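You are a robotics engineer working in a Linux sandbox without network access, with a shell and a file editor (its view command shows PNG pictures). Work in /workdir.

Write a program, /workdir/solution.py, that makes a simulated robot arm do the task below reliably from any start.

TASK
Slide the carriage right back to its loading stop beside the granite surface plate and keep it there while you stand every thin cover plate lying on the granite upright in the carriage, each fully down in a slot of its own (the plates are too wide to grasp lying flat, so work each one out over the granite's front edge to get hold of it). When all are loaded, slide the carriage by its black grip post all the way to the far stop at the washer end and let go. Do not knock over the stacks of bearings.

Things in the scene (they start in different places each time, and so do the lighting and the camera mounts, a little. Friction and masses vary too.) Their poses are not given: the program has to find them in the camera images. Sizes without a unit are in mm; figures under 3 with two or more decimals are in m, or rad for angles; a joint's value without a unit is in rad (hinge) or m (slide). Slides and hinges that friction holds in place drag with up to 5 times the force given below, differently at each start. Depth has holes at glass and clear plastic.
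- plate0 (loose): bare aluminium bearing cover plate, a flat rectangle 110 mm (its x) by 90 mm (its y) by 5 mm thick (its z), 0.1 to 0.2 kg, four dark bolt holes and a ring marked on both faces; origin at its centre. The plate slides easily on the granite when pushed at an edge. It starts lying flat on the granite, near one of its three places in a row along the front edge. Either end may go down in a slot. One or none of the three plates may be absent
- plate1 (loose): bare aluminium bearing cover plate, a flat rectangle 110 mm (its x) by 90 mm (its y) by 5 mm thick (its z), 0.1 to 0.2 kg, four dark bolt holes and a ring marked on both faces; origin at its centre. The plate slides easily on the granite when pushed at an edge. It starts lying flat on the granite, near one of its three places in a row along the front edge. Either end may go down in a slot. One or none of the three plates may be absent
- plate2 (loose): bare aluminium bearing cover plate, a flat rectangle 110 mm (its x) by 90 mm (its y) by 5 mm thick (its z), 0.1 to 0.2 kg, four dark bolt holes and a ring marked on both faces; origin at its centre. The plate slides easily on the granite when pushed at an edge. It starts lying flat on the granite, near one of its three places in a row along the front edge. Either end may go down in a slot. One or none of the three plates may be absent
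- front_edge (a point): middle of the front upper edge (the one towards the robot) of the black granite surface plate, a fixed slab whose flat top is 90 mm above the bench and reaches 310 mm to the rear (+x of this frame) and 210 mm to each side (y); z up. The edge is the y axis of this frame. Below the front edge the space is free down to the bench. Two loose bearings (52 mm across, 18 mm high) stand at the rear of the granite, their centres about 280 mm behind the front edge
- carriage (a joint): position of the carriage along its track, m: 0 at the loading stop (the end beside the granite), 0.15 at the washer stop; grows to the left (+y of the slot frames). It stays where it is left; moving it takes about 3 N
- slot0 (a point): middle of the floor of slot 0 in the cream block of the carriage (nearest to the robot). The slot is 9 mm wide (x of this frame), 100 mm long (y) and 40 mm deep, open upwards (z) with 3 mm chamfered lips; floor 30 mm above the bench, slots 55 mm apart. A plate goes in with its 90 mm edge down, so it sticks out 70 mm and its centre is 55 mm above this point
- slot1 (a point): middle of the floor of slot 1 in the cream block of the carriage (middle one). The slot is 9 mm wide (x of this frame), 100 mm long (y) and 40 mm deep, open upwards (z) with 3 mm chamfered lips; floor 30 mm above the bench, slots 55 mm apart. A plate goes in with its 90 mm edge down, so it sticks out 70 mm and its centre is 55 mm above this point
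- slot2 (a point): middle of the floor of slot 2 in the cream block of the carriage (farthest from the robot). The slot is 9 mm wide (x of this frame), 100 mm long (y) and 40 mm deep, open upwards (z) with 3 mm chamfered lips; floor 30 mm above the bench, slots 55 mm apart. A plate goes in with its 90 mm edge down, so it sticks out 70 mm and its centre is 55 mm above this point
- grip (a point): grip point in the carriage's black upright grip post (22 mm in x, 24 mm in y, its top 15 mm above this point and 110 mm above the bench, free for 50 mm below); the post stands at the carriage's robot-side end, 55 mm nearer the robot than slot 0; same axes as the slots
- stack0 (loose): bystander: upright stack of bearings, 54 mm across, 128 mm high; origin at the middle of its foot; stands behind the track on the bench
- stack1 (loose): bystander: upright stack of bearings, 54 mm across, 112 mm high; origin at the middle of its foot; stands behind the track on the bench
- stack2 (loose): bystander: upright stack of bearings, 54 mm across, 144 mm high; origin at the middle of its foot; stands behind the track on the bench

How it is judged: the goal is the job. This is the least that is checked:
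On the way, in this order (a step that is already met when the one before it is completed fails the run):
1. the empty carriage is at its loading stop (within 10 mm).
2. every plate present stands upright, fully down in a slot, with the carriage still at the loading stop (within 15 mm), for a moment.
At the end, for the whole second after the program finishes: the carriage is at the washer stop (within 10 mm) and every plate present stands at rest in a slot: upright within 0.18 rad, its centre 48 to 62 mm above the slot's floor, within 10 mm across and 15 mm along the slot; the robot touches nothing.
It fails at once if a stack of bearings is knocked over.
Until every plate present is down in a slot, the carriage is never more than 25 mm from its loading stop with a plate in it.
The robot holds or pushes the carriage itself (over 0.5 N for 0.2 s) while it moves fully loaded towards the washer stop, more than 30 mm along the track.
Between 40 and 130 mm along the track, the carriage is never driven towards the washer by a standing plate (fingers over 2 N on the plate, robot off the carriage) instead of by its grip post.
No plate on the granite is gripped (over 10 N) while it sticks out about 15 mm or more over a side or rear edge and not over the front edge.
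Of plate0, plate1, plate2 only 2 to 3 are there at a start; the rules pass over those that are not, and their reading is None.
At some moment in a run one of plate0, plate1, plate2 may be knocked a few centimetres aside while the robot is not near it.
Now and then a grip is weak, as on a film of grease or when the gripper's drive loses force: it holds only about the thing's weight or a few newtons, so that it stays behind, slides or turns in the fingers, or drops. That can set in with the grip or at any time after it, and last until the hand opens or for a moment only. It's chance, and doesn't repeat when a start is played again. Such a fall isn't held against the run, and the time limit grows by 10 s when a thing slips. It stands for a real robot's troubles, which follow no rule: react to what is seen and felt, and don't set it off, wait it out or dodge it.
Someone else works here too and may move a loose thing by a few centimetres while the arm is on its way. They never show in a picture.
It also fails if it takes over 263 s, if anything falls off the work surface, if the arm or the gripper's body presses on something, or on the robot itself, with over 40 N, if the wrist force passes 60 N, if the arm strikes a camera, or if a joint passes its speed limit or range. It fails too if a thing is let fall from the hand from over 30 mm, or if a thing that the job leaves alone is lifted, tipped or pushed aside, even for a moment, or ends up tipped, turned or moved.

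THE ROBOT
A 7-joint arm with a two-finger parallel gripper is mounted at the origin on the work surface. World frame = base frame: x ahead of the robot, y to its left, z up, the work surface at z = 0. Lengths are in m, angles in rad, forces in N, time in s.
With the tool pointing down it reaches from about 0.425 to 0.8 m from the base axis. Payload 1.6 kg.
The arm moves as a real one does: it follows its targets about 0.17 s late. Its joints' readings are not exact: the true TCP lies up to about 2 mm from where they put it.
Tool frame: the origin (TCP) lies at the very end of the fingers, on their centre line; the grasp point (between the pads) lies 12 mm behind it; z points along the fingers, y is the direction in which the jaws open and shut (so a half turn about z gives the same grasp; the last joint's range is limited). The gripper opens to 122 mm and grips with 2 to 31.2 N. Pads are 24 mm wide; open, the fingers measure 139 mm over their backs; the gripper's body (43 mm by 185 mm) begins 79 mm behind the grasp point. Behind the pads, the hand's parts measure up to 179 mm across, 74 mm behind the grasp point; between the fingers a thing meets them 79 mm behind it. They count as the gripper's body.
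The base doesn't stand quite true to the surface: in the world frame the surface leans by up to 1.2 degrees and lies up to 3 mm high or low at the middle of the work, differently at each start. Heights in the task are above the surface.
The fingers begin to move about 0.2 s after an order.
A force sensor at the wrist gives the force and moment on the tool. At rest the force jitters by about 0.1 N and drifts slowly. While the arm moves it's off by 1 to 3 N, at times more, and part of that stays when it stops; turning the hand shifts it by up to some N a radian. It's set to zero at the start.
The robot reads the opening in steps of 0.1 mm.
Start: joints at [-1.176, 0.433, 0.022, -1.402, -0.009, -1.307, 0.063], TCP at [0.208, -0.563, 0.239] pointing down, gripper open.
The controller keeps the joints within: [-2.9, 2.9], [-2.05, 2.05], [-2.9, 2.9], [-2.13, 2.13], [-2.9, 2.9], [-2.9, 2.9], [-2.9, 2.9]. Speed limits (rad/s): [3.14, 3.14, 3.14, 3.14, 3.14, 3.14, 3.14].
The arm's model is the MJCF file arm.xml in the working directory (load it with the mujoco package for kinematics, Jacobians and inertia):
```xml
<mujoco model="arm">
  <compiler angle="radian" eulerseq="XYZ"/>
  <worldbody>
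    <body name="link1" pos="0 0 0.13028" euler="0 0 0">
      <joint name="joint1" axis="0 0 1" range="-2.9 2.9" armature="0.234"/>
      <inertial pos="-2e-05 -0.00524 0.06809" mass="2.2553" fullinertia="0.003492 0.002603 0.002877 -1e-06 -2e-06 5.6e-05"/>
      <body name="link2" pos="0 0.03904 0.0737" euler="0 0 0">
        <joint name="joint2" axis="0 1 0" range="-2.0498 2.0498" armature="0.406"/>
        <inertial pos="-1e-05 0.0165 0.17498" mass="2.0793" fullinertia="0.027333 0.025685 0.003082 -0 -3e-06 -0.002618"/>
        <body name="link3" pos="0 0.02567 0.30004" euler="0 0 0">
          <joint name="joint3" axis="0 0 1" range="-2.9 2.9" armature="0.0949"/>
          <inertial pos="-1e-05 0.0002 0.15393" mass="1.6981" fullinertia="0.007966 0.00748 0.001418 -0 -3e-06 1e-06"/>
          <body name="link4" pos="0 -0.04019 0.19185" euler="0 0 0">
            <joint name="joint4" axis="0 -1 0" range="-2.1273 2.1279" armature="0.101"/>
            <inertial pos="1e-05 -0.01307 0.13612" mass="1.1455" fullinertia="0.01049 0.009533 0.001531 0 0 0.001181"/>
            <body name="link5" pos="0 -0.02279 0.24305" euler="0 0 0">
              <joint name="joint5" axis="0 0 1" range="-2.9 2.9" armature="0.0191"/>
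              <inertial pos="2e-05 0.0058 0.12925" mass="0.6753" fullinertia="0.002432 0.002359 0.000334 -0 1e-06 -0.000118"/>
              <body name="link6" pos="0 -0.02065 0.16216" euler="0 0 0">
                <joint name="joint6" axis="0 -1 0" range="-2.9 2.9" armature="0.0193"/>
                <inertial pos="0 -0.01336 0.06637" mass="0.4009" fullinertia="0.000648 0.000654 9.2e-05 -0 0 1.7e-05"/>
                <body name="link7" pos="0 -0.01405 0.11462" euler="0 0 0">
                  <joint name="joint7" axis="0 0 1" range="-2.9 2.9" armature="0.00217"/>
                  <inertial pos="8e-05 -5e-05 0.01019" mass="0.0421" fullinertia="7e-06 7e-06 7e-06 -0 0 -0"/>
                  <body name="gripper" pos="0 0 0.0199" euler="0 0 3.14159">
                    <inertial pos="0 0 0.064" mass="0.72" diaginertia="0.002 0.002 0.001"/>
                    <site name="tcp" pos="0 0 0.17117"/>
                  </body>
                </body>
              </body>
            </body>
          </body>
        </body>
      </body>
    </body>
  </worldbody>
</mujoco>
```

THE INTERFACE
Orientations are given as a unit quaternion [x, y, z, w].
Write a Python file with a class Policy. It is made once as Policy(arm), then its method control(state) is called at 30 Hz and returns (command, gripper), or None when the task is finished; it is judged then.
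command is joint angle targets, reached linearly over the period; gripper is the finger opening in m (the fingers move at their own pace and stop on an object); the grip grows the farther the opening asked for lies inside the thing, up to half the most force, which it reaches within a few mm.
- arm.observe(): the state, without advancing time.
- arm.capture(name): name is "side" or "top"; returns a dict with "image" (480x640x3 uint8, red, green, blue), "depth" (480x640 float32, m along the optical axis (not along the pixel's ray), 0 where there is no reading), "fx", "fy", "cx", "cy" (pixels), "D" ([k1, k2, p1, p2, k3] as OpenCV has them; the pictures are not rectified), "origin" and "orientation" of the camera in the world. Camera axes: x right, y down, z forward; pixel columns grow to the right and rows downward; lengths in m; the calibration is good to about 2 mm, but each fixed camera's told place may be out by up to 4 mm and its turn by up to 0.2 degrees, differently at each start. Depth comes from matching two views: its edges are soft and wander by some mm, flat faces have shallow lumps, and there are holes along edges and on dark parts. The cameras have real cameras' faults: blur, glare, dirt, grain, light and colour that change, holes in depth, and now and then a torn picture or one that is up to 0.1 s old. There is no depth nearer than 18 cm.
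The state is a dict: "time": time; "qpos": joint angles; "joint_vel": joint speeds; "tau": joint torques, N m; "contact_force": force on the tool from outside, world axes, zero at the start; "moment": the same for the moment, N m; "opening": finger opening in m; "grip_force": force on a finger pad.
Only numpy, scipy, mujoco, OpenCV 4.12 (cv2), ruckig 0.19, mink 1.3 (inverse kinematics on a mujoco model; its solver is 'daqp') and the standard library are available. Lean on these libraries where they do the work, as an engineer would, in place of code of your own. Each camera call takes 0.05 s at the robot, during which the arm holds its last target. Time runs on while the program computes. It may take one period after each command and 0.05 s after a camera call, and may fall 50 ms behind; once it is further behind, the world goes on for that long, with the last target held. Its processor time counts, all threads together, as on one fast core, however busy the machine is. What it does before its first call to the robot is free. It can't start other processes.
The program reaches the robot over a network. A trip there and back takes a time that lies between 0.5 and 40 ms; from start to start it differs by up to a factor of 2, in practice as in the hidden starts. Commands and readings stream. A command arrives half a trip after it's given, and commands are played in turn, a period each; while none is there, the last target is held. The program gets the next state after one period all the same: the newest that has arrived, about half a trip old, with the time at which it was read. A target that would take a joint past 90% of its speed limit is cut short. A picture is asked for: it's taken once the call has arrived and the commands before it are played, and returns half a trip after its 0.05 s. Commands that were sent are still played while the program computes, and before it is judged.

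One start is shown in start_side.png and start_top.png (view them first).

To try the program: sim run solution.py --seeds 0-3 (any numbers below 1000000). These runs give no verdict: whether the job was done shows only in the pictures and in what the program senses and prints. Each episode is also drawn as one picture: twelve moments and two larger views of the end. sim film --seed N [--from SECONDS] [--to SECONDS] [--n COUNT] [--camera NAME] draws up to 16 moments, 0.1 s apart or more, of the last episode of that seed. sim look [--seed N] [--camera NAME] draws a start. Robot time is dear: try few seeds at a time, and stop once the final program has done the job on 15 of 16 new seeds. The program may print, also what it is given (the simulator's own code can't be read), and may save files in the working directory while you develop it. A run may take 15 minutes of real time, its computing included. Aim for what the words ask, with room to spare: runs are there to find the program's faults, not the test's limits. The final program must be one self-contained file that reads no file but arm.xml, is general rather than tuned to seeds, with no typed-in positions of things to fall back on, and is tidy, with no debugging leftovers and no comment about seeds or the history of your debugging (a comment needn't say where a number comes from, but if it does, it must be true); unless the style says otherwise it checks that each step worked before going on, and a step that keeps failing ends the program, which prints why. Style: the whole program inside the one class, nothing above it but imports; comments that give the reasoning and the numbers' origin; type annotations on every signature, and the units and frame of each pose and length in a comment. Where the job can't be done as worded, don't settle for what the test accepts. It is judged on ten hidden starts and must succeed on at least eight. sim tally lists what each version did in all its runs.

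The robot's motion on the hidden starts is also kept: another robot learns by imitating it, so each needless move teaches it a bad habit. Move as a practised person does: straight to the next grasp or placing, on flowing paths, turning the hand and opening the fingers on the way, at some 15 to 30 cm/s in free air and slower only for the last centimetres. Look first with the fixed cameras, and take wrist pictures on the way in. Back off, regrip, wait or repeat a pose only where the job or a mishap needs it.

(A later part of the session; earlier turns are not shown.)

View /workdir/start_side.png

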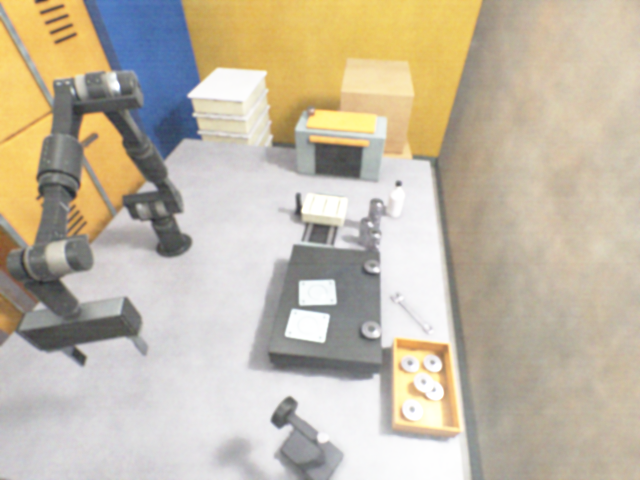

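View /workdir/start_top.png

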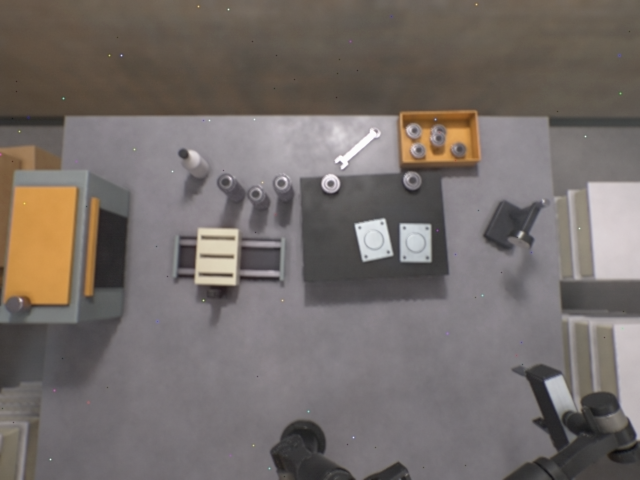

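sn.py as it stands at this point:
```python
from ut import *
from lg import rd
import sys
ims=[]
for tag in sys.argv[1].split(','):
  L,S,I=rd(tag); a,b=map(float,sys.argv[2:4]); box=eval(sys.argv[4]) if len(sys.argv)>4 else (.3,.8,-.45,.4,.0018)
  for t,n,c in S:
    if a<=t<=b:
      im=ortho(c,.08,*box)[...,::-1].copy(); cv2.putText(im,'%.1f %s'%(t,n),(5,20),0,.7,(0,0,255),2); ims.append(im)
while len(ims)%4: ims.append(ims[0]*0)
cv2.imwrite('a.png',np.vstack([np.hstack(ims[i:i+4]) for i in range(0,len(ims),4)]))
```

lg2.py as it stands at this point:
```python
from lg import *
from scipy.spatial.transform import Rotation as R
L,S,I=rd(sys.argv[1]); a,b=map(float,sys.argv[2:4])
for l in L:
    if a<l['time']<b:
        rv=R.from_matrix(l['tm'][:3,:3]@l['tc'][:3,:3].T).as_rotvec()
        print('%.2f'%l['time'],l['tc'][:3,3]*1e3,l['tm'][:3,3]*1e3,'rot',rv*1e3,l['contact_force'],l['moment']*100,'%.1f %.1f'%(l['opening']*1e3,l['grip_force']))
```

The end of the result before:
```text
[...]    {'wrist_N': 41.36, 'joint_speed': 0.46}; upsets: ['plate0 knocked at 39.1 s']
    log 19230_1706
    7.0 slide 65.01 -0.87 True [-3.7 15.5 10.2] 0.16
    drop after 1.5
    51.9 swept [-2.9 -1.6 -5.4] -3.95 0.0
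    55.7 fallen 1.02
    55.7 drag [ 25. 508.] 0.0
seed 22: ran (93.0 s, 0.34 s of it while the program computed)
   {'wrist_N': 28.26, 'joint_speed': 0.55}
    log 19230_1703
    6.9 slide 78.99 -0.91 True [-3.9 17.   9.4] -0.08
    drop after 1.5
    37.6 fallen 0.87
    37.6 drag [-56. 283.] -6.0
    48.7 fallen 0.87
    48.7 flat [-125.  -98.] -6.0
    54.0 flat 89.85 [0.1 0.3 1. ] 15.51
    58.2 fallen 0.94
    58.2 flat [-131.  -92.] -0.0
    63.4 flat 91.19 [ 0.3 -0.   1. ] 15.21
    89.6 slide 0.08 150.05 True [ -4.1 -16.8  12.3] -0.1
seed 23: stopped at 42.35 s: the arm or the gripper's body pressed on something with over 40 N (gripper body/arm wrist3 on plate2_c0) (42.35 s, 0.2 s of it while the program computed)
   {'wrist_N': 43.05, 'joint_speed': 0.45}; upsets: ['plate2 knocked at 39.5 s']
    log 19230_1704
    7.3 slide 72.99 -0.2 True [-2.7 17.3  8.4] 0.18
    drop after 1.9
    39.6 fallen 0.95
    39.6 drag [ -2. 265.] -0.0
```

```bash
cd /workdir; python sn.py 19230_1706,19230_1703,19230_1704 19 66 "(.3,.75,-.45,.4,.0019)"; python lg2.py 19230_1702 18.3 19.6 | awk 'NR%2==0'; python lg2.py 19230_1703 53.6 56 | awk 'NR%4==0'; sim film --seed 20 --from 18.6 --to 19.5 --n 4
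```

View /workdir/a.png

```text
picture: /workdir/pics/part_2_20.png
Traceback (most recent call last):
  File "/workdir/sn.py", line 6, in <module>
    L,S,I=rd(tag); a,b=map(float,sys.argv[2:4]); box=eval(sys.argv[4]) if len(sys.argv)>4 else (.3,.8,-.45,.4,.0018)
          ~~^^^^^
  File "/workdir/lg.py", line 4, in rd
    f=open(glob.glob('logs/*%s*'%tag)[0],'rb'); L=[];S=[];I=None
           ~~~~~~~~~~~~~~~~~~~~~~~~~~^^^
IndexError: list index out of range
Traceback (most recent call last):
  File "/workdir/lg2.py", line 3, in <module>
    L,S,I=rd(sys.argv[1]); a,b=map(float,sys.argv[2:4])
          ~~^^^^^^^^^^^^^
  File "/workdir/lg.py", line 4, in rd
    f=open(glob.glob('logs/*%s*'%tag)[0],'rb'); L=[];S=[];I=None
           ~~~~~~~~~~~~~~~~~~~~~~~~~~^^^
IndexError: list index out of range
Traceback (most recent call last):
  File "/workdir/lg2.py", line 3, in <module>
    L,S,I=rd(sys.argv[1]); a,b=map(float,sys.argv[2:4])
          ~~^^^^^^^^^^^^^
  File "/workdir/lg.py", line 4, in rd
    f=open(glob.glob('logs/*%s*'%tag)[0],'rb'); L=[];S=[];I=None
           ~~~~~~~~~~~~~~~~~~~~~~~~~~^^^
IndexError: list index out of range
```

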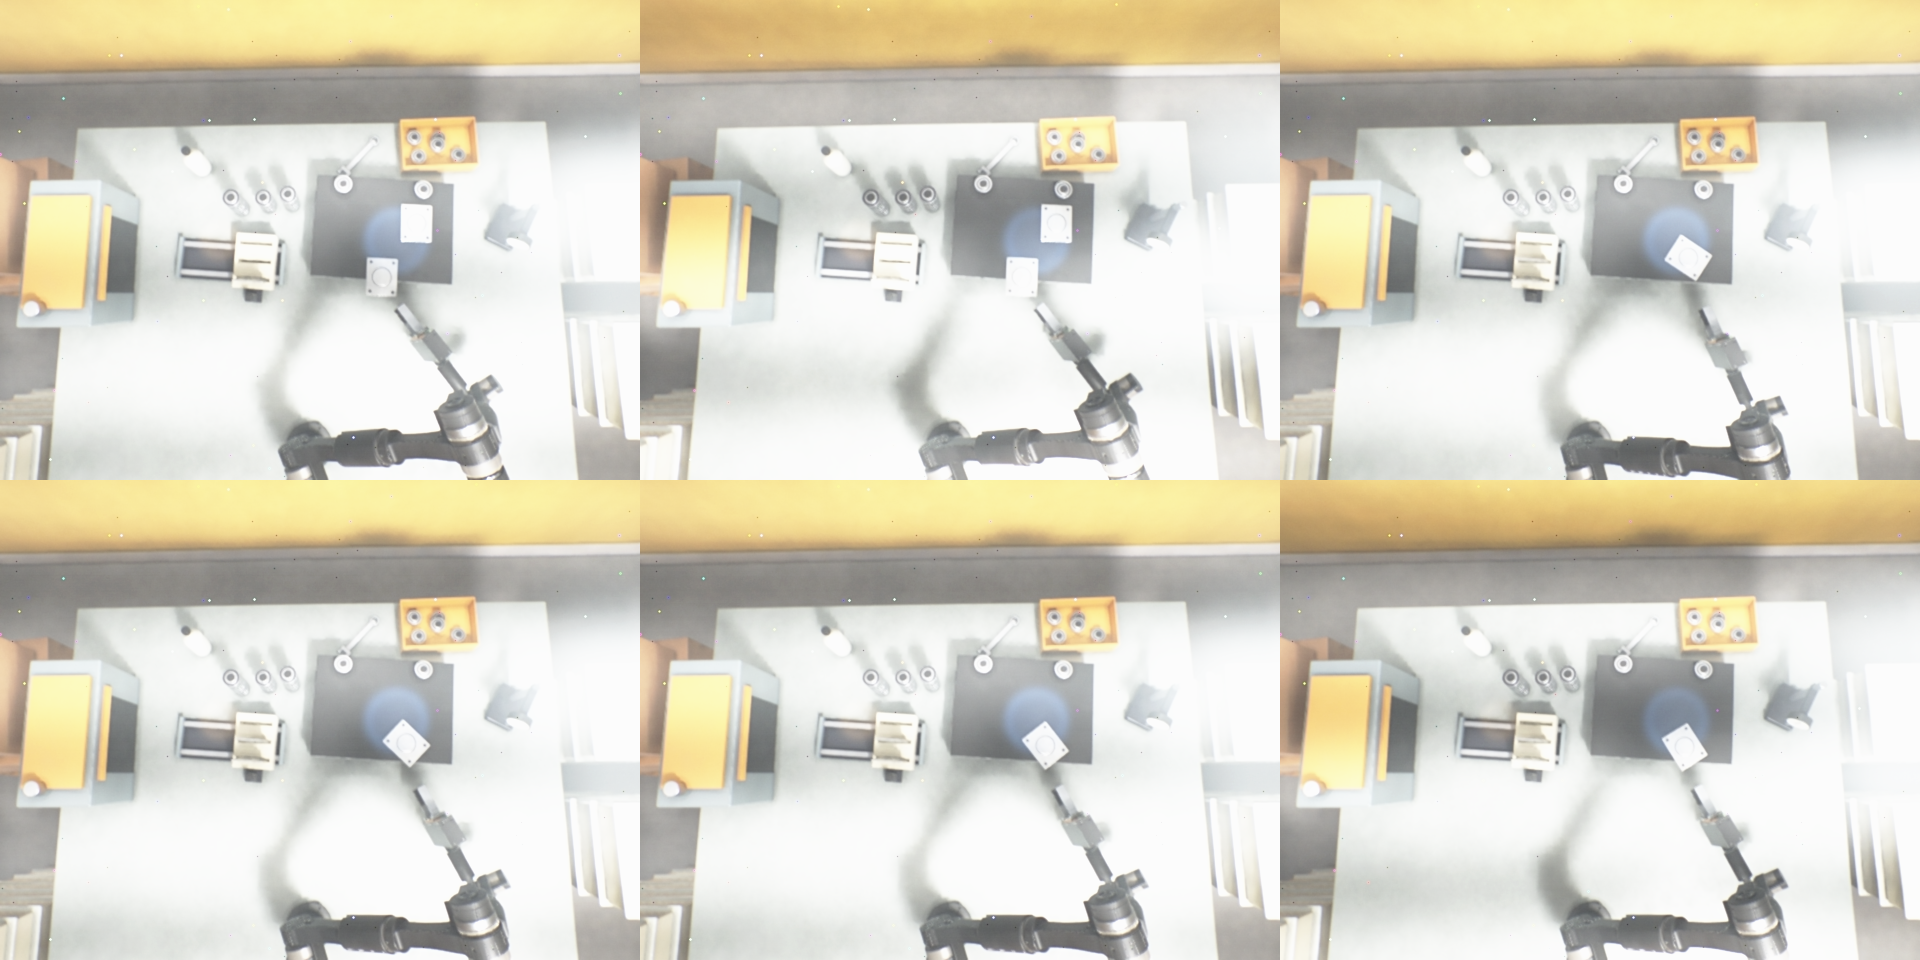

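```bash
cd /workdir; ls -la logs | tail -12; du -sh logs . ; df -h . | tail -1; tail -12 out_20-23.txt | cut -c1-200
```

```text
-rw-r--r-- 1 agent agent 18331069 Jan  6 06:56 18560_16889.pkl
-rw-r--r-- 1 agent agent 13605877 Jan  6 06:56 18560_16892.pkl
-rw-r--r-- 1 agent agent 54534646 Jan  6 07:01 18780_22688.pkl
-rw-r--r-- 1 agent agent 23126439 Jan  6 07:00 18780_22689.pkl
-rw-r--r-- 1 agent agent 18419387 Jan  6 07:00 18780_22690.pkl
-rw-r--r-- 1 agent agent 52529984 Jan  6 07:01 18780_22692.pkl
-rw-r--r-- 1 agent agent 18444215 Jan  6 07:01 18827_24498.pkl
-rw-r--r-- 1 agent agent 23079417 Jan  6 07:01 18839_25079.pkl
-rw-r--r-- 1 agent agent 23109971 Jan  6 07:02 18874_26510.pkl
-rw-r--r-- 1 agent agent 23161173 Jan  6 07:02 18883_26906.pkl
-rw-r--r-- 1 agent agent 25437478 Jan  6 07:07 19164_32344.pkl
-rw-r--r-- 1 agent agent 20718012 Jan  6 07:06 19164_32345.pkl
618M	logs
250M	.
/dev/vda        252G  3.3G   78G   4% /
    30.7 seen [(array([-4.6,  8. ]), np.float64(-1.7))] 25.0
    32.5 pinch 4.92 15.58 [-2.   0.2  2.6] [-0.3 -0.7 -0.2]
    37.2 insert [  0.3   0.9 -38.7] [-0.2 -0.2  3.3] 4.92 15.6
    39.6 slots ['filled', 'empty', 'empty']
    39.6 stock 0 ['filled', 'empty', 'empty'] 0.29
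    39.6 fallen 0.95
    39.6 drag [ -2. 265.] -0.0
seed 20 drawn, picture: /workdir/pics/film_42_20.png
seed 21 drawn, picture: /workdir/pics/film_42_21.png
seed 22 drawn, picture: /workdir/pics/film_42_22.png
seed 23 drawn, picture: /workdir/pics/film_42_23.png
4 run
```

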